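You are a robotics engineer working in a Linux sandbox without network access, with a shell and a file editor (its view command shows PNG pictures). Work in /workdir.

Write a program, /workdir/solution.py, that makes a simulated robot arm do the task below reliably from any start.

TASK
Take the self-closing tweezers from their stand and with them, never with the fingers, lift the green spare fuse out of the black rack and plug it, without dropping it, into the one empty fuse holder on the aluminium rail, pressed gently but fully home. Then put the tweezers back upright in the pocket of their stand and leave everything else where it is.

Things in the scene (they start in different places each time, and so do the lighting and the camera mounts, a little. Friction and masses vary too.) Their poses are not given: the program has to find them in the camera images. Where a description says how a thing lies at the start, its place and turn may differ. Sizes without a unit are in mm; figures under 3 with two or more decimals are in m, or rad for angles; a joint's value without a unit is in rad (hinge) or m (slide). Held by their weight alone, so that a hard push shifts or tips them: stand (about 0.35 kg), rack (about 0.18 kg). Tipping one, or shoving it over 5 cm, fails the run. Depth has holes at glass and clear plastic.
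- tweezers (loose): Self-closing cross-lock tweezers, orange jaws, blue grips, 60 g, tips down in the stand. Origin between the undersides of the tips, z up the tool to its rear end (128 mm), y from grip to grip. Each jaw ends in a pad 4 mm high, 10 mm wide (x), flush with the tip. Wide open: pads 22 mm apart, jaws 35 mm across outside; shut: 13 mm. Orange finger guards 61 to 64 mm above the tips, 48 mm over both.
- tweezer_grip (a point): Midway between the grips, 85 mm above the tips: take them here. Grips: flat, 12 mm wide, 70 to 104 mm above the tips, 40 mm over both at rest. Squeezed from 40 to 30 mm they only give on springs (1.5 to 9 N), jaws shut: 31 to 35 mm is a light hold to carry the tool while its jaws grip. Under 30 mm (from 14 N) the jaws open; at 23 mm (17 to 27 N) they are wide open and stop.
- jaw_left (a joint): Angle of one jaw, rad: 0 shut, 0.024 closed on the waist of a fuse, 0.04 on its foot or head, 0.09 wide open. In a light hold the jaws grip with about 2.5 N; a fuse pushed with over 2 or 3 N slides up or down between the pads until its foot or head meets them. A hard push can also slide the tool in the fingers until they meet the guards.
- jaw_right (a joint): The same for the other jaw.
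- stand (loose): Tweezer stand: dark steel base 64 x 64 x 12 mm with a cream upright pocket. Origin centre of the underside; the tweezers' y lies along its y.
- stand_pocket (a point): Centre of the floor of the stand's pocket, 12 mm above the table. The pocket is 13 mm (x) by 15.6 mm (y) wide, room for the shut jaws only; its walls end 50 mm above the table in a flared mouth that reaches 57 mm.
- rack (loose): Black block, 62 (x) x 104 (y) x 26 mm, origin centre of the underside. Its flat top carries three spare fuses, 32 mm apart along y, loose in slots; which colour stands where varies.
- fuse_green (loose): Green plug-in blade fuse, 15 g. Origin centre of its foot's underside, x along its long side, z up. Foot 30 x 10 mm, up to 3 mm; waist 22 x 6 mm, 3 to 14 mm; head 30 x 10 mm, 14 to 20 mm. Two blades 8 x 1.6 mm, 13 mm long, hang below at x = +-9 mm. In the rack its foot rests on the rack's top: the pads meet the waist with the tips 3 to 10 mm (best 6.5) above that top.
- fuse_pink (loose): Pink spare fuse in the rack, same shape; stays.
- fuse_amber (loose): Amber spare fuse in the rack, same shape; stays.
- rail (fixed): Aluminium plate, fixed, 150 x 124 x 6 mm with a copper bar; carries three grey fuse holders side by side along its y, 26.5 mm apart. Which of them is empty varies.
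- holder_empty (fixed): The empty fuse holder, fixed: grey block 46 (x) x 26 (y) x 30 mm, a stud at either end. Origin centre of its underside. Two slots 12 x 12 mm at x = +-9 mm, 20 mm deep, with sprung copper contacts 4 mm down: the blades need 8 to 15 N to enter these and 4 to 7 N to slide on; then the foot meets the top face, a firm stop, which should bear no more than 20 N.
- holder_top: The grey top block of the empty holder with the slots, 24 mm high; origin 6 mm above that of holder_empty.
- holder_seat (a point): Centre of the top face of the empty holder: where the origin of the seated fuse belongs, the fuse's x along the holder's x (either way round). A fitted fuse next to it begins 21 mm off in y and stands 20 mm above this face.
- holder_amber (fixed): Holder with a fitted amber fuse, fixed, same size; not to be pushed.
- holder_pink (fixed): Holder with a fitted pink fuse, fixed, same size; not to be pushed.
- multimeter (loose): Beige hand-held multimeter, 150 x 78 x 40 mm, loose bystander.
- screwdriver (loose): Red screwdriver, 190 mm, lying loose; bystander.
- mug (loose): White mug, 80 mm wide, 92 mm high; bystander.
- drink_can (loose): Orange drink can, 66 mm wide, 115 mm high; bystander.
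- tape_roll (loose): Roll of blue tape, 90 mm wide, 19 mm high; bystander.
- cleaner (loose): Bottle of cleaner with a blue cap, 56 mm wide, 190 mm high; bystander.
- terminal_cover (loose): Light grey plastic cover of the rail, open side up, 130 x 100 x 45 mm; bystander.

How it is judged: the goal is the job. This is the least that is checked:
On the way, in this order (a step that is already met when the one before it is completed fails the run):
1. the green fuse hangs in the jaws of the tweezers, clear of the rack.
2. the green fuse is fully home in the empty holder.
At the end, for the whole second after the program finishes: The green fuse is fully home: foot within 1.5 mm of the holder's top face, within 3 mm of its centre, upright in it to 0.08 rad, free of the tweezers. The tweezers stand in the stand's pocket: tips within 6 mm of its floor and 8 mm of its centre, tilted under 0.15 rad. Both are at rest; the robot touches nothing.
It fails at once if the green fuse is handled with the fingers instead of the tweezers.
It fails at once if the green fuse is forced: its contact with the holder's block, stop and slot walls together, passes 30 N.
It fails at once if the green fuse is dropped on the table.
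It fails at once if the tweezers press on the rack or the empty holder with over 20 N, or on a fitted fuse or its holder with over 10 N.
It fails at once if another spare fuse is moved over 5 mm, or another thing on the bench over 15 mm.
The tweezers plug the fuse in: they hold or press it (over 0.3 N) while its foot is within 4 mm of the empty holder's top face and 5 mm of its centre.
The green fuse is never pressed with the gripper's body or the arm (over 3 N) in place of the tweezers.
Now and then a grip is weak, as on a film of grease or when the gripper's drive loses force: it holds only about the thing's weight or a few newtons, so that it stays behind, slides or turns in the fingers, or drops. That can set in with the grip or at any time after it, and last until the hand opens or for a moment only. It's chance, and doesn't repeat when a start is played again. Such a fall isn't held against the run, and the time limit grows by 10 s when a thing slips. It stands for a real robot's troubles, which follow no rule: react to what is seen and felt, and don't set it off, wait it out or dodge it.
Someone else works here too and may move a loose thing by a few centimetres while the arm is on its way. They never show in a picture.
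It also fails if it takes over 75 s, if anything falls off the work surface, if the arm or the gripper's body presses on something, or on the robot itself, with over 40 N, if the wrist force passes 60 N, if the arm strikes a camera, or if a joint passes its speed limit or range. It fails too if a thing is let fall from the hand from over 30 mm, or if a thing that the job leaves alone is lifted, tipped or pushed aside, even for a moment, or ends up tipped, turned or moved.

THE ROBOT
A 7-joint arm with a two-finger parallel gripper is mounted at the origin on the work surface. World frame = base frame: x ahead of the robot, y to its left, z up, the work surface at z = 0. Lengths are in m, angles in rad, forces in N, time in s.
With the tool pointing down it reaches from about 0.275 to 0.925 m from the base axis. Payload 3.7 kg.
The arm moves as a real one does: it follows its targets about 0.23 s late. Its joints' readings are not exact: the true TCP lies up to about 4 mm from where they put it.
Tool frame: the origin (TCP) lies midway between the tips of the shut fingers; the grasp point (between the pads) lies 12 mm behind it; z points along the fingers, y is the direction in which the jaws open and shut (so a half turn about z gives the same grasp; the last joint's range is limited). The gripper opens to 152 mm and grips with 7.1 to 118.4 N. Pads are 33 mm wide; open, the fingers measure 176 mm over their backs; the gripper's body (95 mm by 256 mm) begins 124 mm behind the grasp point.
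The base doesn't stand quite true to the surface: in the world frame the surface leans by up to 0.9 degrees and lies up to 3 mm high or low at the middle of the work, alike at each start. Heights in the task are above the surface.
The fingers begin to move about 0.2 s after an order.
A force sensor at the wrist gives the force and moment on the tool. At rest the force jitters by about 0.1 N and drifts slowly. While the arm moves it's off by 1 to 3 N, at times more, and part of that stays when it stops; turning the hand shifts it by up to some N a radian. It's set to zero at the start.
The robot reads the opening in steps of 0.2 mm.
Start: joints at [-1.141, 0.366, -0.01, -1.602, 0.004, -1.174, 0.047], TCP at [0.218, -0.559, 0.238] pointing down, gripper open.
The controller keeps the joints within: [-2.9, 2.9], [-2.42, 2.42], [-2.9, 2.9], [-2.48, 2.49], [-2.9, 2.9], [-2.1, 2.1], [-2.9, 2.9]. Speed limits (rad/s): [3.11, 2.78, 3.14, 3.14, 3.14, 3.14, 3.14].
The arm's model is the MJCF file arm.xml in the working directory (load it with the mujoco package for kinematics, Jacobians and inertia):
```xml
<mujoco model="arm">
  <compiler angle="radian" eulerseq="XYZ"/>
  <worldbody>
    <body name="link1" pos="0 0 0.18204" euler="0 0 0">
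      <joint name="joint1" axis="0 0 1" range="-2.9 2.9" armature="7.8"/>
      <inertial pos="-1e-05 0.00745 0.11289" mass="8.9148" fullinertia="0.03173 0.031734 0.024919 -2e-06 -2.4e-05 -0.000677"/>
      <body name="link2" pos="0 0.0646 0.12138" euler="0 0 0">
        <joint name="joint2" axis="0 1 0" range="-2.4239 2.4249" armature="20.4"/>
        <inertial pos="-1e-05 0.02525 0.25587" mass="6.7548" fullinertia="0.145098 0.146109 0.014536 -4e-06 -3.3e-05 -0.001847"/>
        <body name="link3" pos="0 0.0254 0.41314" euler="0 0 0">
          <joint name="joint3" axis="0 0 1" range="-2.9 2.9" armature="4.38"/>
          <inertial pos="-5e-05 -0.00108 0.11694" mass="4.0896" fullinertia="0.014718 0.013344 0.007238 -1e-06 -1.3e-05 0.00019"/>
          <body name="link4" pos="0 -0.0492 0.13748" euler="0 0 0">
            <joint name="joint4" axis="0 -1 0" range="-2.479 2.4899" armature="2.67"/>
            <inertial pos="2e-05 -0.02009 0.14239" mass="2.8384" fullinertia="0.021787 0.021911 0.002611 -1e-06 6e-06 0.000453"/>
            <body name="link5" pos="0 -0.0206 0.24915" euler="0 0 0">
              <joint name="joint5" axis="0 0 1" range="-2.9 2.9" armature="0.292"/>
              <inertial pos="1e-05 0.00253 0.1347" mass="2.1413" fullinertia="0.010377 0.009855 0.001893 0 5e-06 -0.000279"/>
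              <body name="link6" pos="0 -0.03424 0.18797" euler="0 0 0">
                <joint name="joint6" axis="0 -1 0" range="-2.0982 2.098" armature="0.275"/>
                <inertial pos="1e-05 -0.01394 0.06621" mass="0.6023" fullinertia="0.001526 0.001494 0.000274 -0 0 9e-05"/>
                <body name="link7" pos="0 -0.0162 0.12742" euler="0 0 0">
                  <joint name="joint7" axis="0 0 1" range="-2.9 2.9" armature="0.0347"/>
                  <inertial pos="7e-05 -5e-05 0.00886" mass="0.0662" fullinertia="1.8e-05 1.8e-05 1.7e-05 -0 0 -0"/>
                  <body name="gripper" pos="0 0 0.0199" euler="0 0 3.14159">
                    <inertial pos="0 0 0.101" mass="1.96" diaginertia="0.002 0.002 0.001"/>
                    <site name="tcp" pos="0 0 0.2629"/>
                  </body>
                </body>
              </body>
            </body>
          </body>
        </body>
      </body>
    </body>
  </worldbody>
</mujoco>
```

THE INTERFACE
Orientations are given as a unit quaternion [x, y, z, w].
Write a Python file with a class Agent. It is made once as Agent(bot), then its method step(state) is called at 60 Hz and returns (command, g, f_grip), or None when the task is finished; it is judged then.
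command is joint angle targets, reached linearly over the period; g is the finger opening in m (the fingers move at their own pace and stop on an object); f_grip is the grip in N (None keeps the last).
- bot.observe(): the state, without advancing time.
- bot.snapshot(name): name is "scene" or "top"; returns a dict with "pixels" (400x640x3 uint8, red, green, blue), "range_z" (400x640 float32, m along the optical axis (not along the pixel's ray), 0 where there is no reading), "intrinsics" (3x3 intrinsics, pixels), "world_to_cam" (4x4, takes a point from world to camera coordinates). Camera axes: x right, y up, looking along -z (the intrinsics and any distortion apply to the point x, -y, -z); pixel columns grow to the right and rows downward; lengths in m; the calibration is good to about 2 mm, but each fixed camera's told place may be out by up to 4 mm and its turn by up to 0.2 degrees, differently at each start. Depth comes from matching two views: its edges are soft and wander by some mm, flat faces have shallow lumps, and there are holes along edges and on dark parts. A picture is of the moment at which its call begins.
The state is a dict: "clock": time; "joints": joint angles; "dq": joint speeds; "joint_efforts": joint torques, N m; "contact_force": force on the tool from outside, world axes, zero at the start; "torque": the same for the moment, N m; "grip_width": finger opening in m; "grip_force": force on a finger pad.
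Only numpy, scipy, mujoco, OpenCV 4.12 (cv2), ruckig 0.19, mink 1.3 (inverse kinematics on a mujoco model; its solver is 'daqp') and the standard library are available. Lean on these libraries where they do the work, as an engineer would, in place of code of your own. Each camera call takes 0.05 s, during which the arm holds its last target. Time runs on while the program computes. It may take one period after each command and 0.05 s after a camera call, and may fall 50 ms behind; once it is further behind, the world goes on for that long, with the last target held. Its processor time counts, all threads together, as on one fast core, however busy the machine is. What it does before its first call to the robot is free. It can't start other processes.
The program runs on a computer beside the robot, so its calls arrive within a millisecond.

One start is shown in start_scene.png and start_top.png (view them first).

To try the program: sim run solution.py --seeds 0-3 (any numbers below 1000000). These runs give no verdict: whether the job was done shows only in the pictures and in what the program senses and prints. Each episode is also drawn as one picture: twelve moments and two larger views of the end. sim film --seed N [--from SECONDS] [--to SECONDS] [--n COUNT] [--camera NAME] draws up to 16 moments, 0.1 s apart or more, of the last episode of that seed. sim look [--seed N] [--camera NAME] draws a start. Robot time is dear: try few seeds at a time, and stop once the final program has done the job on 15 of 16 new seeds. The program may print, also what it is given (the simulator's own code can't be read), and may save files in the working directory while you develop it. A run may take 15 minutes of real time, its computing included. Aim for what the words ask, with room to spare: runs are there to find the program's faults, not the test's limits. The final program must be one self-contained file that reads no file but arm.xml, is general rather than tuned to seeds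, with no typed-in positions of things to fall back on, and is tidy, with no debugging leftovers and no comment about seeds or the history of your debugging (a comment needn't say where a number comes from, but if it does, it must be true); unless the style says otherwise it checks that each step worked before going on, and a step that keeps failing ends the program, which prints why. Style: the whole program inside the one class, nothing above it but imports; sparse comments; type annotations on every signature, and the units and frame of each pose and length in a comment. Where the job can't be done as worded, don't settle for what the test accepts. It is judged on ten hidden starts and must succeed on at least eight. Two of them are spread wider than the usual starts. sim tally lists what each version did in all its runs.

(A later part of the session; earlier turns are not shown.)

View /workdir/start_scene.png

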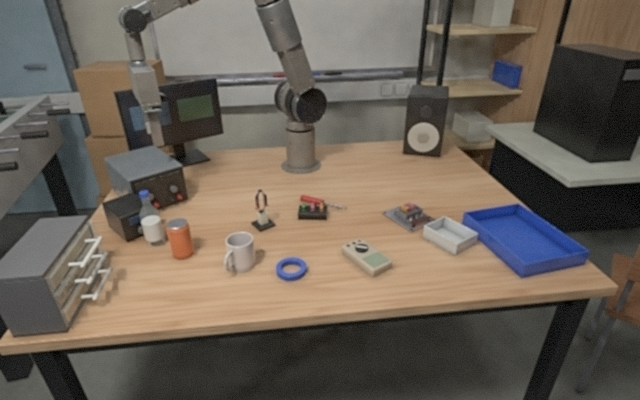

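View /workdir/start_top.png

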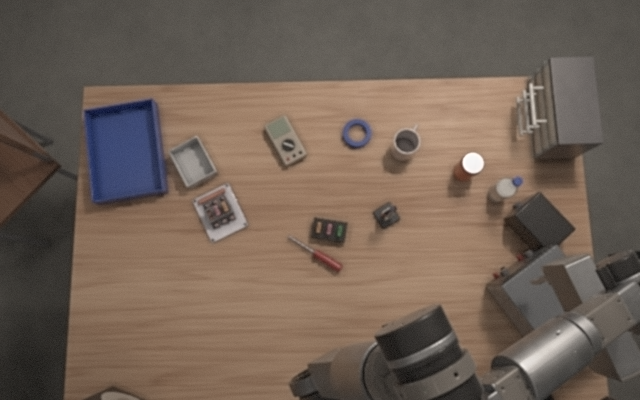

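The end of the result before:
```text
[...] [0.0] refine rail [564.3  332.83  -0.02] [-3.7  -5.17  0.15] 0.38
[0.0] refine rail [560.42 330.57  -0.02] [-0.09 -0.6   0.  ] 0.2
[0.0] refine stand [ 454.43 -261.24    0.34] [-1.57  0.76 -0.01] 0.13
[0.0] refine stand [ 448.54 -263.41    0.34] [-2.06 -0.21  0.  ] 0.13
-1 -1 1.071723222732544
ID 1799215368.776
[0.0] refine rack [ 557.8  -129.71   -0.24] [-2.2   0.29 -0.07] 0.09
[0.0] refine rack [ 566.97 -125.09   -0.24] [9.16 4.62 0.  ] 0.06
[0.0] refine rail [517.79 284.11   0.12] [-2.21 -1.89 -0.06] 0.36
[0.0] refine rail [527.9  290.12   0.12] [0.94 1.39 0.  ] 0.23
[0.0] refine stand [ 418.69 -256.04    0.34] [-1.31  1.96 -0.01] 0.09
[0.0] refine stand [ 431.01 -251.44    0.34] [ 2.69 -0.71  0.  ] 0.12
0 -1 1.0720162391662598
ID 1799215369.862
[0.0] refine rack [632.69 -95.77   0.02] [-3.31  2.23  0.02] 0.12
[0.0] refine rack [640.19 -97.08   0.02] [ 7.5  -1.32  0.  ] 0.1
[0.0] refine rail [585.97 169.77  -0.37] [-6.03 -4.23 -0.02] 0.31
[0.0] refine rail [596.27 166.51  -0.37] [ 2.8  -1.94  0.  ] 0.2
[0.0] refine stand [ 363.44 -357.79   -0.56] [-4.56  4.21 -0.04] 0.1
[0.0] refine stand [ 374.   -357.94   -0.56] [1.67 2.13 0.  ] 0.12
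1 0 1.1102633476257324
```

```bash
cd /workdir; python - <<'E'
s=open('solution.py').read()
a=s.index("    def _locate(");b=s.index("    def _refine(")
s=s[:a]+'''    def _locate(self, name: str, top: View, scene: View) -> None:
        guesses = self._search(top, self._thing(name), 2 if name == "stand" else 1)
        if name == "rail":
            place = guesses[0]
            ends = [self._colour(top, self._pose(*place[:2], 0, place[2]), x, 0, 0.018) for x in (0.055, -0.055)]
            place[2] += np.pi * np.argmax([(r - g) / r for r, g, _ in ends])
            heads = self._heads(top, place, self.RAIL_PITCH, self.SEAT)
            self.empty = int(np.argmin([r - min(g, b) for r, g, b in heads])) - 1
        if name == "stand":
            guesses += [place - [0, 0, np.copysign(np.pi / 2, place[2])] for place in guesses]
            if self.tool_out:
                guesses = [place for place in guesses if abs(np.cos(place[2] - self.places[name][2])) > 0.7]
        usual = np.mean(list(self.scene_shift.values()) or [np.zeros(3)], axis=0)
        found = []
        for guess in guesses:
            place, misfit = self._refine(name, top, guess, True)
            seen, scene_misfit = self._refine(name, scene, place + usual, False)
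            if misfit < 0.6:
                agree = np.linalg.norm(seen - place - usual) < 0.015 and scene_misfit < 0.6
                found.append((misfit + min(scene_misfit, 0.5), place, seen - place if agree else usual))
        if not found:
            raise RuntimeError(f"cannot find the {name}")
        _, self.places[name], self.scene_shift[name] = found[np.argmin([entry[0] for entry in found])]
        if name == "rack":
            heads = self._heads(top, self.places[name], self.RACK_PITCH, self.RACK_TOP)
            self.green = int(np.argmax([g - r for r, g, _ in heads])) - 1

    def _heads(self, view: View, place: np.ndarray, pitch: float, foot: float) -> list[np.ndarray]:
        """Colours where the heads of a row of three fuses would be; pitch and foot height in m."""
        pose = self._pose(*place[:2], 0, place[2])
        return [self._colour(view, pose, 0, k * pitch, foot + self.HEAD) for k in (-1, 0, 1)]

'''+s[b:]
s=s.replace('''    def _search(self, view: View, parts: list[Part]) -> np.ndarray:
        """Rough place of a thing,''','''    def _search(self, view: View, parts: list[Part], count: int) -> list[np.ndarray]:
        """The likeliest rough places of a thing,''')
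s=s.replace("ceiling = 0.06 ","ceiling = 0.07 ").replace("dark * 40","dark * 30").replace('40 * (parts[k]','30 * (parts[k]')
s=s.replace('''        best, place = np.inf, np.zeros(3)
        for yaw in np.radians(np.arange(-90, 90, 10)):''','''        yaws, costs = np.radians(np.arange(-90, 90, 10)), []
        for yaw in yaws:''')
a=s.index("            cost = sum(cv2.matchT");b=s.index("    # ---- Matching drawn")
s=s[:a]+'''            costs.append(sum(cv2.matchTemplate(seen, layer, cv2.TM_SQDIFF, mask=mask)
                             for seen, layer in zip(maps, layers)) / mask.sum())
        costs, places = np.array(costs), []
        for _ in range(count):
            k, i, j = np.unravel_index(costs.argmin(), costs.shape)
            places.append(np.r_[corner + (np.array([i, j]) + half + 0.5) * cell, yaws[k]])
            costs[:, max(i - 15, 0):i + 15, max(j - 15, 0):j + 15] = np.inf
        return places

'''+s[b:]
open('solution.py','w').write(s)
E
OMP_NUM_THREADS=1 python dev/off.py | grep -v -e rack -e rail -e ID | cut -c1-90
```

```text
[0.0] refine stand [ 479.96 -162.21   -0.55] [-4.04  3.79 -0.03] 0.17
[0.0] refine stand [ 483.89 -163.28   -0.55] [0.97 1.48 0.  ] 0.12
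[0.0] refine stand [635.33   0.78  -0.48] [-0.67  2.78  0.04] 0.42
[0.0] refine stand [643.13  -2.6   -0.48] [ 4.85 -0.83  0.  ] 0.61
[0.0] refine stand [ 480.8  -162.74    0.99] [-3.2   3.26 -0.06] 0.22
[0.0] refine stand [ 484.07 -162.99    0.99] [0.32 2.3  0.  ] 0.25
[0.0] refine stand [637.67   4.18   1.04] [ 1.67  6.18 -0.01] 0.4
[0.0] refine stand [643.92  -2.24   1.04] [ 3.31 -3.87  0.  ] 0.63
-1 1 1.4584310054779053
[0.0] refine stand [ 476.86 -104.21    0.53] [-3.14  5.79  0.01] 0.11
[0.0] refine stand [ 479.13 -109.91    0.53] [2.31 0.22 0.  ] 0.11
[0.0] refine stand [643.44 -43.55  -0.06] [-0.56 -5.55 -0.06] 0.41
[0.0] refine stand [640.54 -47.    -0.06] [-2.86  2.46  0.  ] 0.8
[0.0] refine stand [ 476.78 -103.23   -1.04] [-3.22  6.77  0.  ] 0.14
[0.0] refine stand [ 480.47 -109.05   -1.04] [3.72 0.09 0.  ] 0.27
[0.0] refine stand [644.24 -44.77  -1.55] [ 0.24 -6.77  0.02] 0.41
[0.0] refine stand [642.45 -46.16  -1.55] [-1.75  4.53  0.  ] 0.77
1 1 1.3959565162658691
[0.0] refine stand [ 463.91 -165.36    0.1 ] [-0.09  0.64 -0.07] 0.07
[0.0] refine stand [ 462.82 -165.19    0.1 ] [-2.41 -0.74  0.  ] 0.08
[0.0] refine stand [544.25  61.2   -0.06] [0.25 3.2  0.12] 0.27
[0.0] refine stand [542.28  65.67  -0.06] [-3.29  3.55  0.  ] 0.39
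[0.0] refine stand [ 464.02 -165.41   -1.46] [ 0.02  0.59 -0.07] 0.14
[0.0] refine stand [ 463.59 -165.4    -1.46] [-1.75 -0.9   0.  ] 0.16
[0.0] refine stand [544.97  60.18   1.51] [0.97 2.18 0.12] 0.4
[0.0] refine stand [542.34  65.35   1.51] [-3.96  4.27  0.  ] 0.37
1 -1 1.3284518718719482
[0.0] refine stand [ 460.27 -163.47   -0.48] [-7.73  6.53 -0.13] 0.12
[0.0] refine stand [ 455.44 -163.35   -0.48] [-0.95  0.9   0.  ] 0.1
[0.0] refine stand [473.66  99.34  -0.35] [ 1.66  1.34 -0.  ] 0.26
[0.0] refine stand [465.5  100.13  -0.35] [-4.28  1.57  0.  ] 0.38
[0.0] refine stand [ 460.39 -165.24    1.12] [-7.61  4.76 -0.1 ] 0.24
[0.0] refine stand [ 457.76 -163.81    1.12] [1.25 2.22 0.  ] 0.23
[0.0] refine stand [474.78 101.51   1.22] [2.78 3.51 0.  ] 0.27
[0.0] refine stand [465.83 101.13   1.22] [-5.06  0.4   0.  ] 0.33
1 1 1.411334753036499
[0.0] refine stand [ 426.19 -235.11   -0.32] [-1.81  2.89  0.03] 0.08
[0.0] refine stand [ 430.54 -232.46   -0.32] [-0.24  1.18  0.  ] 0.12
[0.0] refine stand [667.08 -87.28  -0.24] [-4.92  2.72  0.1 ] 0.44
[0.0] refine stand [674.5  -88.82  -0.24] [ 2.83 -3.01  0.  ] 0.37
[0.0] refine stand [ 426.11 -235.24    1.25] [-1.89  2.76  0.03] 0.22
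[0.0] refine stand [ 430.51 -232.79    1.25] [-0.19  0.98  0.  ] 0.2
[0.0] refine stand [674.06 -88.33   1.36] [2.06 1.67 0.14] 0.44
[0.0] refine stand [674.82 -88.51   1.36] [-3.83 -1.65  0.  ] 0.33
0 0 1.4421665668487549
[0.0] refine stand [ 540.3  -252.03   -0.24] [-3.7   5.97 -0.07] 0.1
[0.0] refine stand [ 541.82 -251.17   -0.24] [-2.71  1.61  0.  ] 0.27
[0.0] refine stand [595.16 -37.56  -0.26] [-0.84  0.44  0.09] 0.36
[0.0] refine stand [595.95 -37.84  -0.26] [-3.44  0.48  0.  ] 0.46
[0.0] refine stand [ 540.46 -252.56    1.33] [-3.54  5.44 -0.07] 0.2
[0.0] refine stand [ 540.07 -255.53    1.33] [-4.62 -2.21  0.  ] 0.39
[0.0] refine stand [596.61 -37.09   1.34] [0.61 0.91 0.12] 0.46
[0.0] refine stand [594.98 -37.33   1.34] [-5.86  0.53  0.  ] 0.48
-1 -1 1.4831793308258057
[0.0] refine stand [ 419.63 -180.69   -0.5 ] [-4.37  1.31  0.02] 0.08
[0.0] refine stand [ 422.25 -180.78   -0.5 ] [0.93 0.18 0.  ] 0.12
[0.0] refine stand [ 706.87 -131.34   -0.01] [-5.13 -1.34 -0.01] 0.43
[0.0] refine stand [ 710.09 -129.28   -0.01] [1.53 2.33 0.  ] 0.73
[0.0] refine stand [ 420.03 -180.75    1.06] [-3.97  1.25  0.02] 0.17
[0.0] refine stand [ 424.01 -181.36    1.06] [ 2.28 -0.34  0.  ] 0.24
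[0.0] refine stand [ 711.14 -132.72   -1.56] [-0.86 -2.72  0.01] 0.44
[0.0] refine stand [ 710.64 -128.61   -1.56] [-2.19  4.38  0.  ] 0.7
1 0 1.3823862075805664
[0.0] refine stand [ 413.78 -278.18   -0.15] [-2.22  7.82  0.02] 0.08
[0.0] refine stand [ 414.02 -280.2    -0.15] [-0.29 -1.6   0.  ] 0.13
[0.0] refine stand [642.19 -10.21   0.36] [-1.81  3.79  0.01] 0.33
[0.0] refine stand [637.92 -10.05   0.36] [-4.79  0.59  0.  ] 0.71
[0.0] refine stand [ 414.57 -278.17    1.41] [-1.43  7.83  0.02] 0.17
[0.0] refine stand [ 412.11 -278.89    1.41] [-2.99 -0.3   0.  ] 0.23
[0.0] refine stand [642.38  -8.58  -1.22] [-1.62  5.42  0.  ] 0.39
[0.0] refine stand [638.3  -10.32  -1.22] [-4.6  -1.31  0.  ] 0.69
1 1 1.4791412353515625
[0.0] refine stand [ 471.85 -291.37   -0.43] [-4.15  6.63 -0.08] 0.08
[0.0] refine stand [ 475.01 -285.73   -0.43] [3.75 0.21 0.  ] 0.15
[0.0] refine stand [668.06 104.6   -0.18] [ 0.06 -1.4  -0.01] 0.41
[0.0] refine stand [665.92 110.51  -0.18] [-1.55  0.48  0.  ] 0.54
[0.0] refine stand [ 472.95 -291.67    1.14] [-3.05  6.33 -0.08] 0.16
[0.0] refine stand [ 474.56 -285.12    1.14] [2.2  1.12 0.  ] 0.24
[0.0] refine stand [667.65 102.81   1.36] [-0.35 -3.19 -0.04] 0.42
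[0.0] refine stand [667.46 110.13   1.36] [0.4  1.89 0.  ] 0.54
-1 -1 1.4271068572998047
[0.0] refine stand [ 454.62 -261.79    0.33] [-1.38  4.21 -0.02] 0.14
[0.0] refine stand [ 448.78 -263.34    0.33] [-1.4   0.22  0.  ] 0.13
[0.0] refine stand [588.62 -12.29  -0.13] [ 0.62 -2.29  0.05] 0.42
[0.0] refine stand [579.16 -16.99  -0.13] [-5.02 -2.93  0.  ] 0.58
[0.0] refine stand [ 454.81 -261.17   -1.22] [-1.19  4.83 -0.  ] 0.19
[0.0] refine stand [ 449.91 -263.44   -1.22] [-0.46 -0.5   0.  ] 0.22
[0.0] refine stand [588.89 -10.59   1.46] [ 0.89 -0.59  0.06] 0.51
[0.0] refine stand [579.64 -16.56   1.46] [-4.81 -4.2   0.  ] 0.45
-1 -1 1.406482458114624
[0.0] refine stand [ 418.69 -256.04    0.34] [-1.31  1.96 -0.01] 0.09
[0.0] refine stand [ 431.01 -251.44    0.34] [ 2.69 -0.71  0.  ] 0.12
[0.0] refine stand [ 553.71 -150.44   -0.25] [-2.29 -0.44  0.1 ] 0.25
[0.0] refine stand [ 559.48 -144.06   -0.25] [-3.86  1.08  0.  ] 0.64
[0.0] refine stand [ 418.94 -256.04   -1.24] [-1.06  1.96 -0.02] 0.19
[0.0] refine stand [ 431.14 -252.65   -1.24] [ 2.57 -1.92  0.  ] 0.21
[0.0] refine stand [ 554.05 -150.9     1.33] [-1.95 -0.9   0.11] 0.25
[0.0] refine stand [ 558.74 -144.47    1.33] [-4.94  1.12  0.  ] 0.6
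0 -1 1.4847838878631592
[0.0] refine stand [ 363.57 -357.78   -0.56] [-4.43  8.22 -0.21] 0.1
[0.0] refine stand [ 374.22 -357.91   -0.56] [1.75 2.15 0.  ] 0.13
[0.0] refine stand [ 634.56 -117.19    0.02] [-1.44 -3.19 -0.16] 0.37
[0.0] refine stand [ 641.8  -117.35    0.02] [-1.66  2.12  0.  ] 0.47
[0.0] refine stand [ 363.49 -358.74    0.98] [-4.51  7.26 -0.24] 0.19
[0.0] refine stand [ 376.22 -357.77    0.98] [3.83 3.26 0.  ] 0.23
[0.0] refine stand [ 633.44 -117.8    -1.52] [-2.56 -3.8  -0.12] 0.33
[0.0] refine stand [ 640.14 -117.31   -1.52] [-2.2   2.78  0.  ] 0.43
1 0 1.511099100112915
```

```bash
cd /workdir; python - <<'E'
s=open('dev/wrap.py').read()
s=s.replace("r=super()._refine(name,view,place,turn);s.say(","r=super()._refine(name,view,place,turn);s.quiet or s.say(")
s=s.replace("    def say(","""    quiet=False
    def _locate(s,name,top,scene):
        s.quiet=True;super()._locate(name,top,scene);s.quiet=False;s.say('locate',name,s.places[name]*[1e3,1e3,1],s.scene_shift[name]*1e3,s.green,s.empty)
    def say(""")
open('dev/wrap.py','w').write(s)
E
cat > dev/pl.py <<'E'
import sys,pickle,glob,numpy as np;sys.path.insert(0,'dev');from plot import plot
f=glob.glob(f'data/run_*{sys.argv[1]}*')[0] if len(sys.argv)>1 and sys.argv[1]!='last' else sorted(glob.glob('data/run_*'))[-1]
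L,V=pickle.load(open(f,'rb'))
if len(sys.argv)>2:L=L[(L[:,0]>float(sys.argv[2]))&(L[:,0]<float(sys.argv[3]))]
plot(L[:,0],[('held z',np.clip(L[:,16]*1e3,0,90)),('err',np.clip(L[:,4:7]-L[:,1:4],-.003,.003)*1e3),('F',L[:,7:10]),('T',L[:,10:13]),('w',np.clip(L[:,13:15],0,.05)*1e3),('gf',L[:,15])],'pics/a.png',H=180)
E
sim run dev/wrap.py --seeds 0; python dev/pl.py
```

View /workdir/pics/a.png

```text
seed 0: ran (39.92 s, 3.75 s of it while the program computed)
  peaks (forces smoothed over 0.04 s; joint_speed as a share of its limit): {'wrist_N': 12.71, 'joint_speed': 0.36}
  printed:
    ID 1799215425.340
    [0.3] locate rack [626.   -13.65  -0.5 ] [ 0.89 -2.24  0.  ] -1 0
    [0.3] locate rail [416.81 333.9    0.19] [ 4.57 -3.89  0.  ] -1 1
    [0.3] locate stand [ 480.17 -161.93   -0.56] [ 3.74 -1.42  0.  ] -1 1
    [4.5] refine stand [ 484.32 -163.06   -0.56] [0.4  0.29 0.  ] 0.11
    [4.5] sight hand stand [-1.97  4.18  3.42] 0.1
    [6.1] refine stand [ 482.84 -162.69   -0.56] [-1.07  0.67  0.  ] 0.17
    [8.9] lower True z 13.03 F [-0.79 -1.37 10.11] err [-2.59  3.83  2.63  0.    0.    0.  ]
    [13.3] refine rack [626.79 -16.12  -0.5 ] [-0.09 -0.22  0.  ] 0.13
    [13.3] sight hand rack [ 0.16  0.55 -0.21] 0.06
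    [13.3] sight fuse rack [-0.84  2.39  1.46] 0.06
    [15.3] lower True z 44.76 F [-0.4  -0.1   2.51] err [-2.61  4.6   2.08 -1.02  0.    0.  ]
    15.3 s: looking for the rack again
    [17.4] locate rack [626.6  -13.72  -0.49] [ 0.7  -2.15  0.  ] -1 1
    17.4 s: the jaws met something on the way down
    [20.8] refine rack [626.8  -16.05  -0.49] [-0.51 -0.19  0.  ] 0.14
    [20.8] sight hand rack [-0.11 -0.48  0.14] 0.06
    [20.8] sight fuse rack [-1.07  0.8   1.68] 0.06
    [22.5] lower False z 44.7 F [-0.28  0.04  0.4 ] err [-2.37  4.45  2.46 -1.85  0.    0.  ]
    [23.1] lower False z 35.38 F [-0.34 -0.17  0.75] err [-2.37  4.45  2.46 -1.85  0.    0.  ]
    [25.7] sight hand rack [ 0.87  0.03 -1.48] 0.07
    [25.7] sight fuse rack [ 0.94  0.07 -1.45] 0.02
    25.7 s: looking for the rack again
    [27.8] locate rack [624.88 -13.29  -0.52] [ 1.1  -2.72  0.  ] -1 1
    27.8 s: no fuse in the jaws
    [31.2] refine rack [625.66 -15.96  -0.52] [-0.32  0.06  0.  ] 0.21
    [31.2] sight hand rack [-0.45  0.46  0.79] 0.07
    [31.2] sight fuse rack [-0.57  1.67  0.99] 0.07
    [32.9] lower False z 44.71 F [-0.77 -0.35  0.15] err [-1.56  4.59  2.62 -2.78  0.37 -5.92]
    [33.5] lower False z 35.66 F [-0.2   0.32 -0.07] err [-1.56  4.59  2.62 -2.78  0.37 -5.92]
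    [36.1] sight hand rack [ 0.76  0.5  -1.25] 0.1
    [36.1] sight fuse rack [ 0.79 -0.23 -1.24] 0.08
    36.1 s: looking for the rack again
    [38.2] locate rack [625.01 -13.4   -0.52] [ 0.93 -2.76  0.  ] -1 1
    38.2 s: no fuse in the jaws
    Gave up at 37.9 s: could not lift the green fuse
seed 0 drawn, picture: /workdir/pics/film_14_0.png
1 run
```

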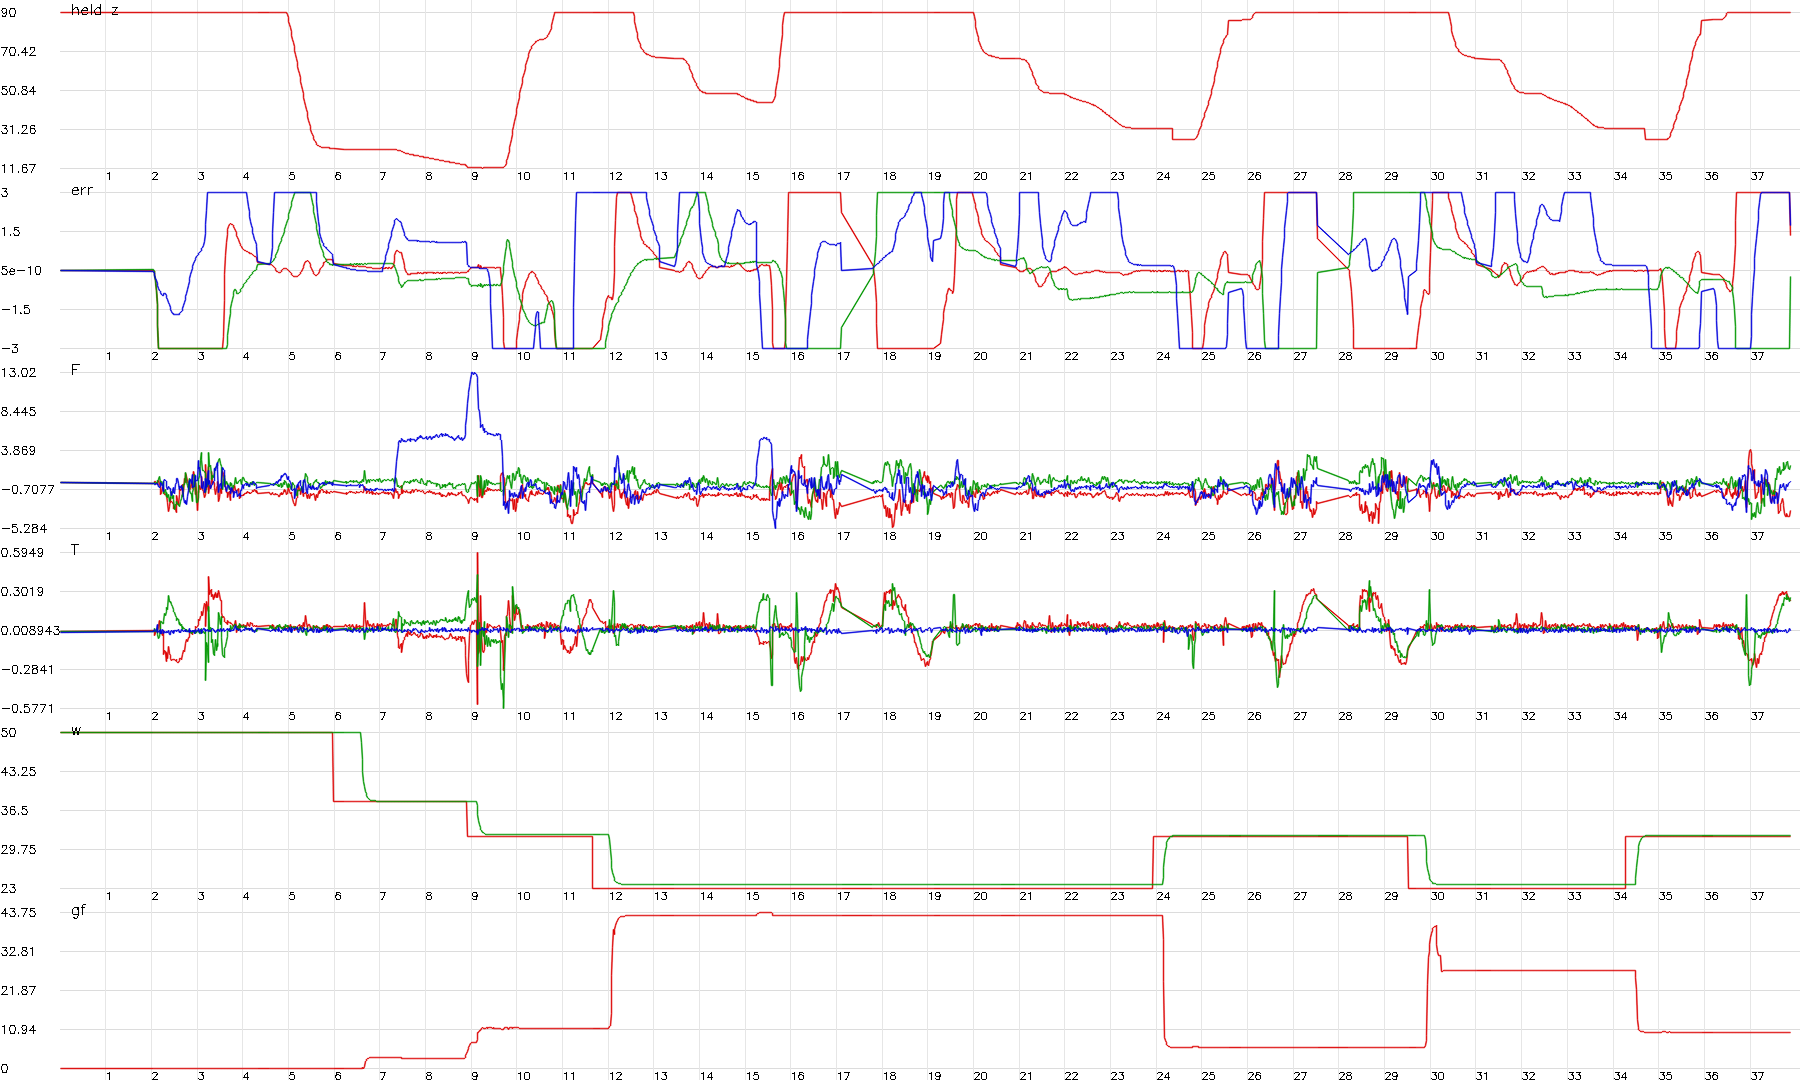

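```bash
cd /workdir; cat > dev/vw.py <<'E'
import sys,pickle,glob,numpy as np,cv2;sys.path.insert(0,'dev');sys.path.insert(0,'.')
import solution
def load(k):
    f=glob.glob(f'data/run_*{k}*')[0] if k!='last' else sorted(glob.glob('data/run_*'))[-1]
    L,V=pickle.load(open(f,'rb'))
    for v in V:v['rgb']=v['rgb'].astype(np.float32)/3;v['depth']=v['depth'].astype(np.float32)
    return L,V
def agent(v):
    class B:
        def observe(s):return v['state']
    a=solution.Agent(B());a.__dict__.update(pickle.loads(v['attrs']));return a
if __name__=='__main__':
    L,V=load(sys.argv[1]);ims=[]
    t0,t1=(float(sys.argv[2]),float(sys.argv[3])) if len(sys.argv)>2 else(0,99)
    for v in V[2:]:
        if v['cam']!='scene' or not t0<v['t']<t1:continue
        a=agent(v);P=a._held('tips')[:3,3]
        if P[2]>.14 and len(sys.argv)<5:continue
        u,w=a._project(v,P).astype(int);u=np.clip(u,22,600);w=np.clip(w,42,360)
        c=v['rgb'][w-42:w+28,u-22:u+22];c=c+.8*(c-cv2.GaussianBlur(c,(0,0),1))
        im=cv2.resize((255*(c.clip(0,255)/255)**.8).astype(np.uint8),None,fx=7,fy=7,interpolation=cv2.INTER_CUBIC)
        cv2.putText(im,f"{v['t']:.1f}",(5,20),0,.6,(255,255,0));ims.append(im)
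    ims+=[ims[0]*0]*(-len(ims)%6)
    cv2.imwrite('pics/b.png',np.vstack([np.hstack(ims[i:i+6]) for i in range(0,len(ims),6)])[...,::-1])
E
python dev/vw.py last
```

View /workdir/pics/b.png

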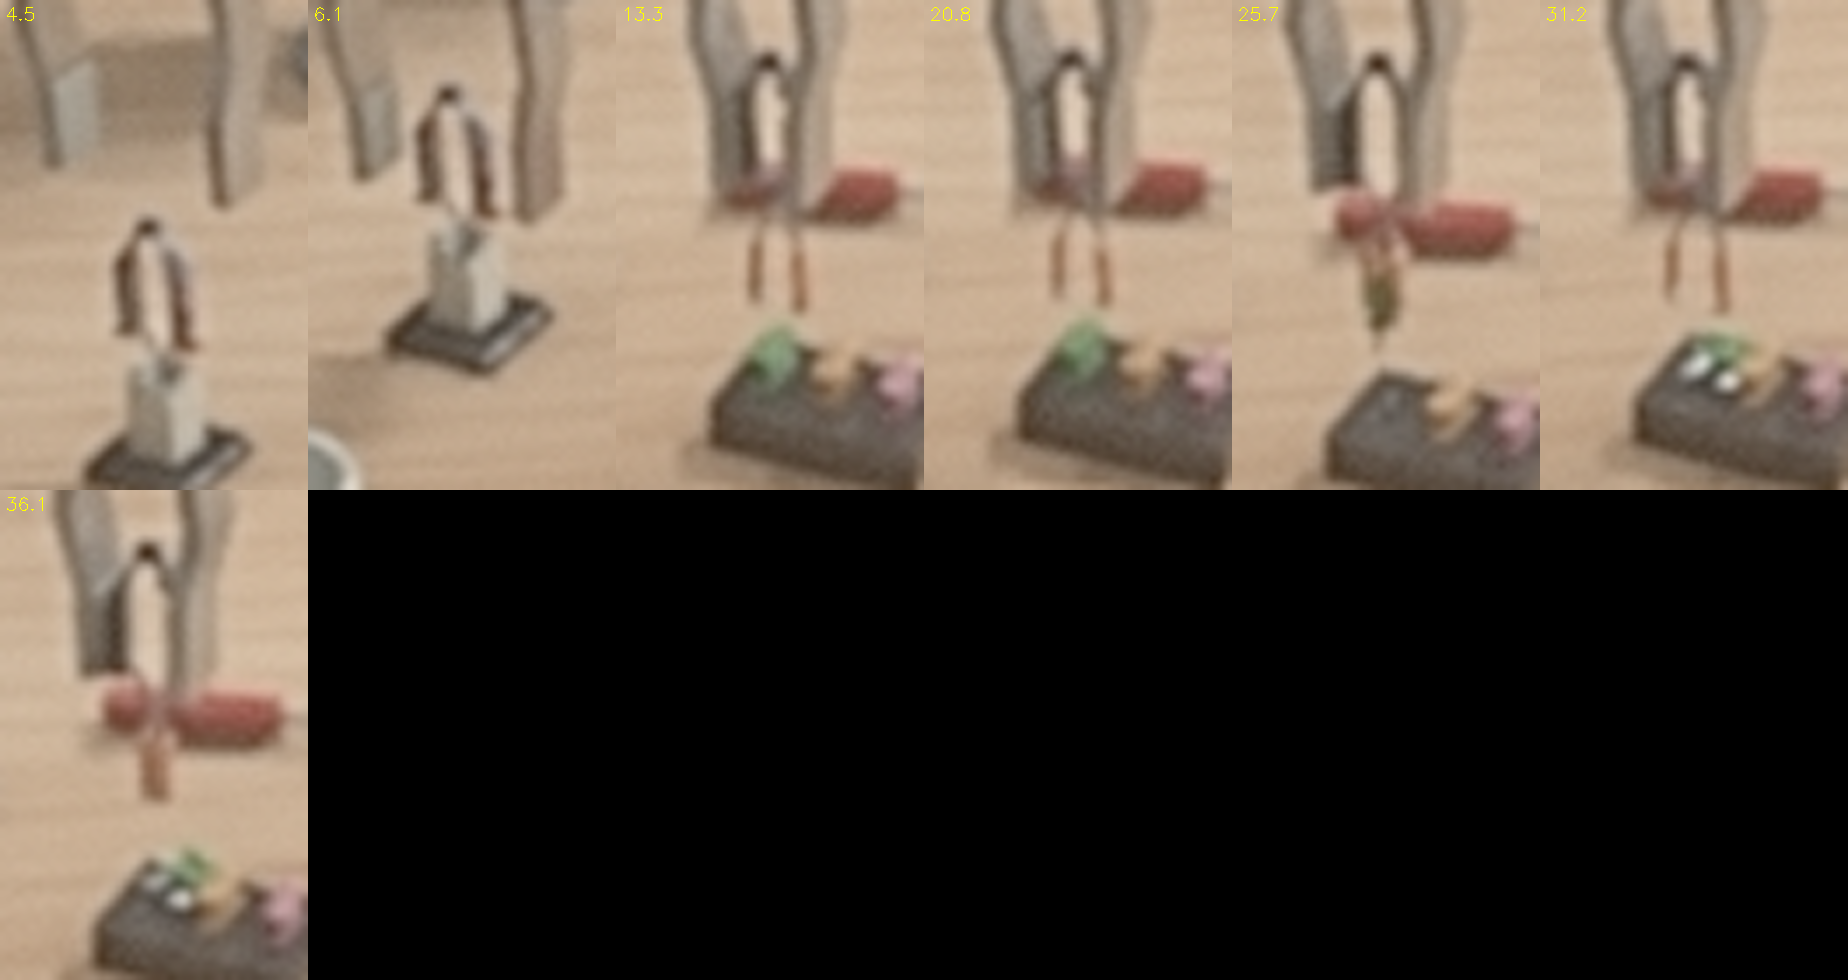

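```bash
cd /workdir; python - <<'E'
s=open('solution.py').read()
def rep(a,b,n=1):
    global s
    assert s.count(a)>=1,a
    s=s.replace(a,b)
def between(a,b,new):
    global s
    i=s.index(a);j=s.index(b,i);s=s[:i]+new+s[j:]
rep("OPEN, LOOSE, HOLD, RELEASE, SPREAD = 0.080, 0.038, 0.032, 0.0242, 0.0230","OPEN, FREE, LOOSE, HOLD, RELEASE, SPREAD = 0.080, 0.043, 0.038, 0.032, 0.0240, 0.0230")
rep("    # Sideways distance","    # Room between fingertips and guards, m: without it the jaws jam half open.\n    PLAY = 0.005\n    # Sideways distance")
rep("# How far the tweezers have slid down (m) and turned about y (rad) in the hand frame.","# The guards' distance below the fingertips (m) and the tweezers' turn about y (rad), hand frame.")
rep("self.tool_out = self.loaded = False\n","self.tool_out = self.loaded = False\n        self.empty_grip = 0.0\n")
rep('self._aim("stand", self.POCKET_FLOOR + 0.009), 0.12','self._aim("stand", self.POCKET_FLOOR + 0.009), 0.12')
between('''        self._learn("tips", self._site''','''        self.tool_out = True''','''        yield from self._regrip(self.HOLD)
        self._loosen_estimate([9], 0.004)
        self._learn("tips", self._site("stand", 0)[:3, 3], self._hand()[:3, :1].T, 0.0006)
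''')
rep('''        self._loosen_estimate([9], 0.004)
        if not (yield from self._push''','''        if not (yield from self._push''')
rep('''            return self._report("the tweezers stayed behind")
''','''            return self._report("the tweezers stayed behind")
        self.empty_grip = self.state["grip_force"]
''')
rep('''        yield from self._set_fingers(self.HOLD)
        return met
''','''        return met

    def _regrip(self, opening: float) -> Steps:
        """Takes the tweezers anew, clear of the guards, while they stand on their tips."""
        yield from self._set_fingers(self.FREE, 0.002)
        before = self._hand()[2, 3]
        yield from self._travel(self.target + [0, 0, self.PLAY - self.slid, 0, 0], 0.05)
        yield from self._settle(0.002)
        yield from self._set_fingers(opening)
        self.slid += self._hand()[2, 3] - before
''')
rep("self._lower(self._aim(\"rack\", head - 0.003), 0.009","self._lower(self._aim(\"rack\", head - 0.004), 0.009")
rep('''        self._sight_tool("rack", view)
        if not self._is_green("rack", view, self._held("fuse")):
            self.loaded = False''','''        self._sight_tool("rack", view)
        if not self._has_fuse("rack", view):
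            self.loaded = False''')
rep('''if not self._is_green("rail", view, self._held("fuse")):''','''if not self._has_fuse("rail", view):''')
rep("if self.slid > 0.002:","if self.slid > self.PLAY + 0.002:")
rep('''self.slid + 0.008)
            return False''','''self.slid + 0.008)
            yield from self._set_fingers(self.HOLD)
            return False''')
rep('''        goal = self._aim("rail", self.SEAT)
        goal[:2] = self.target[:2]
''','''        # The push slides the tweezers in the fingers until the guards stop them.
        play, self.slid = self.slid, 0.0
        goal = self._aim("rail", self.SEAT)
''')
rep("0.0018, 13.0, zero","0.0018, 14.0, zero")
rep('''        if gap > 0.003:
''','''        if gap > play + 0.002:
''')
rep('''        self.loaded = False
        yield from self._set_fingers(self.RELEASE)
''','''        yield from self._regrip(self.RELEASE)
        self.loaded = False
''')
between("        while True:\n            force = self.state","    def _unload",'''        patience = 24
        while patience:
            force = self.state["contact_force"][2] - zero[2]
            if force > limit:
                self.target[2] = max(self.target[2], self._hand()[2, 3] - 0.0002)
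                return True
            if self.target[2] <= goal[2]:
                arrived = self._hand()[2, 3] < goal[2] + 0.0004 + 0.2 * speed
                patience = 0 if arrived else patience - 1
            easing = 1 - 0.6 * max(force, 0.0) / limit
            self.target[2] = max(goal[2], self.target[2] - speed * easing * self.DT)
            yield
        return False

''')
rep('''            if self.tool_out and self.state["grip_force"] < 0.3 and self.state["grip_width"] < self.HOLD + 0.001:
                pass
''','')
rep('''        return self._report("the tweezers have slipped")
''','''        self._measure_slip(name, view)
        return self._report(f"the tweezers have slipped: {self.slid * 1e3:.0f} mm, {self.turned:.2f} rad")

    def _measure_slip(self, name: str, view: View) -> None:
        def build(slip: np.ndarray) -> list[Agent.Part]:
            self.slid, self.turned = slip
            return self._placed(self._held_parts(), self._pose(*self.scene_shift[name]))

        focus = ("fuse", "jaw", "pad", "arm", "guard")
        fits = [self._fit(view, build, np.array([slid, turned]), [0.001, 0.015], (2, 1, 0), focus, self.backdrop)
                for slid in (0.004, 0.013, 0.022, 0.031) for turned in (-0.2, 0.0, 0.2)]
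        best = fits[np.argmin([misfit for _, misfit in fits])][0]
        slip, misfit = self._fit(view, build, best, [0.001, 0.015], (1, 0, 0, 0), focus, self.backdrop)
        if misfit > 0.6:
            raise RuntimeError("cannot see how the tweezers sit in the fingers")
        self.slid, self.turned = max(slip[0], 0.0), slip[1]
''')
between("    def _is_green(","    def _colour(",'''    def _has_fuse(self, name: str, view: View) -> bool:
        # A fuse holds the jaws apart, which eases the grips' springs.
        return self.state["grip_force"] < 0.8 * self.empty_grip or self._is_green(name, view, self._held("fuse"))

    def _is_green(self, name: str, view: View, foot: np.ndarray) -> bool:
        pose = self._pose(*self.scene_shift[name]) @ foot
        patches = [self._colour(view, pose, x, 0, z, 0.001) for x in (-0.01, 0, 0.01) for z in (0.008, 0.017)]
        return any(green > 0.97 * red + 2 and green > 1.1 * blue for red, green, blue in patches)

''')
open('solution.py','w').write(s)
E
sim run dev/wrap.py --seeds 0; python dev/pl.py; python dev/vw.py last
```

View /workdir/pics/a.png

View /workdir/pics/b.png

```text
seed 0: ran (43.23 s, 3.72 s of it while the program computed)
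  peaks (forces smoothed over 0.04 s; joint_speed as a share of its limit): {'wrist_N': 12.83, 'joint_speed': 0.36}
  printed:
    ID 1799215579.438
    [0.3] locate rack [626.   -13.65  -0.5 ] [ 0.89 -2.24  0.  ] -1 0
    [0.3] locate rail [416.81 333.9    0.19] [ 4.57 -3.89  0.  ] -1 1
    [0.3] locate stand [ 480.17 -161.93   -0.56] [ 3.74 -1.42  0.  ] -1 1
    [4.4] refine stand [ 484.46 -163.19   -0.56] [0.55 0.16 0.  ] 0.12
    [4.4] sight hand stand [-2.03  4.2   3.54] 0.1
    [6.1] refine stand [ 482.67 -162.73   -0.56] [-1.24  0.62  0.  ] 0.17
    [8.8] lower True z 13.11 F [-0.4  -1.37 10.05] err [-2.67  3.85  2.72  0.    0.    0.  ]
    [14.8] refine rack [626.75 -16.08  -0.5 ] [-0.13 -0.18  0.  ] 0.13
    [14.8] sight hand rack [ 0.42  0.54 -0.65] 0.06
    [14.8] sight fuse rack [-1.65  0.87  2.56] 0.07
    [16.9] lower False z 43.78 F [ 0.2  -0.35  0.05] err [-3.47  3.92  2.23 -0.53  0.    0.  ]
    [17.4] lower False z 35.34 F [-0.27 -0.57 -0.28] err [-3.47  3.92  2.23 -0.53  0.    0.  ]
    [19.5] sight hand rack [ 1.04  0.25 -1.77] 0.08
    [19.5] sight fuse rack [ 0.51  0.66 -0.74] 0.02
    19.5 s: looking for the rack again
    [21.6] locate rack [624.49 -13.1   -0.53] [ 0.85 -2.97  0.  ] -1 1
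    21.6 s: no fuse in the jaws
    [24.9] refine rack [625.83 -15.8   -0.53] [0.49 0.27 0.  ] 0.19
    [24.9] sight hand rack [-0.09  1.07  0.24] 0.08
    [24.9] sight fuse rack [-0.49  1.14  0.84] 0.08
    [26.7] lower False z 43.64 F [-0.08 -0.34 -0.61] err [-2.19  4.25  2.32 -1.73  0.24 -5.77]
    [27.3] lower False z 35.28 F [ 0.58  0.03 -1.04] err [-2.19  4.25  2.32 -1.73  0.24 -5.77]
    [29.5] sight hand rack [ 0.78  0.89 -1.27] 0.09
    [29.5] sight fuse rack [ 0.01 -1.86 -0.16] 0.13
    29.5 s: looking for the rack again
    [31.5] locate rack [624.46 -13.03  -0.52] [ 1.22 -2.9   0.  ] -1 1
    31.5 s: no fuse in the jaws
    [34.9] refine rack [625.85 -15.74  -0.52] [0.18 0.19 0.  ] 0.2
    [34.9] sight hand rack [-0.21  0.75  0.42] 0.07
    [34.9] sight fuse rack [-1.01  0.22  1.55] 0.07
    [36.6] lower False z 43.63 F [-0.22 -0.09 -0.17] err [-2.67  4.21  2.26 -1.87  0.74 -5.55]
    [37.2] lower False z 35.12 F [ 0.14 -0.7   0.26] err [-2.67  4.21  2.26 -1.87  0.74 -5.55]
    [39.5] sight hand rack [ 0.85  1.06 -1.37] 0.09
    [39.5] sight fuse rack [ 0.88 -2.35 -1.55] 0.11
    39.5 s: looking for the rack again
    [41.5] locate rack [624.39 -13.04  -0.53] [ 1.27 -2.9   0.  ] -1 1
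    41.5 s: no fuse in the jaws
    Gave up at 41.2 s: could not lift the green fuse
seed 0 drawn, picture: /workdir/pics/film_15_0.png
1 run
```

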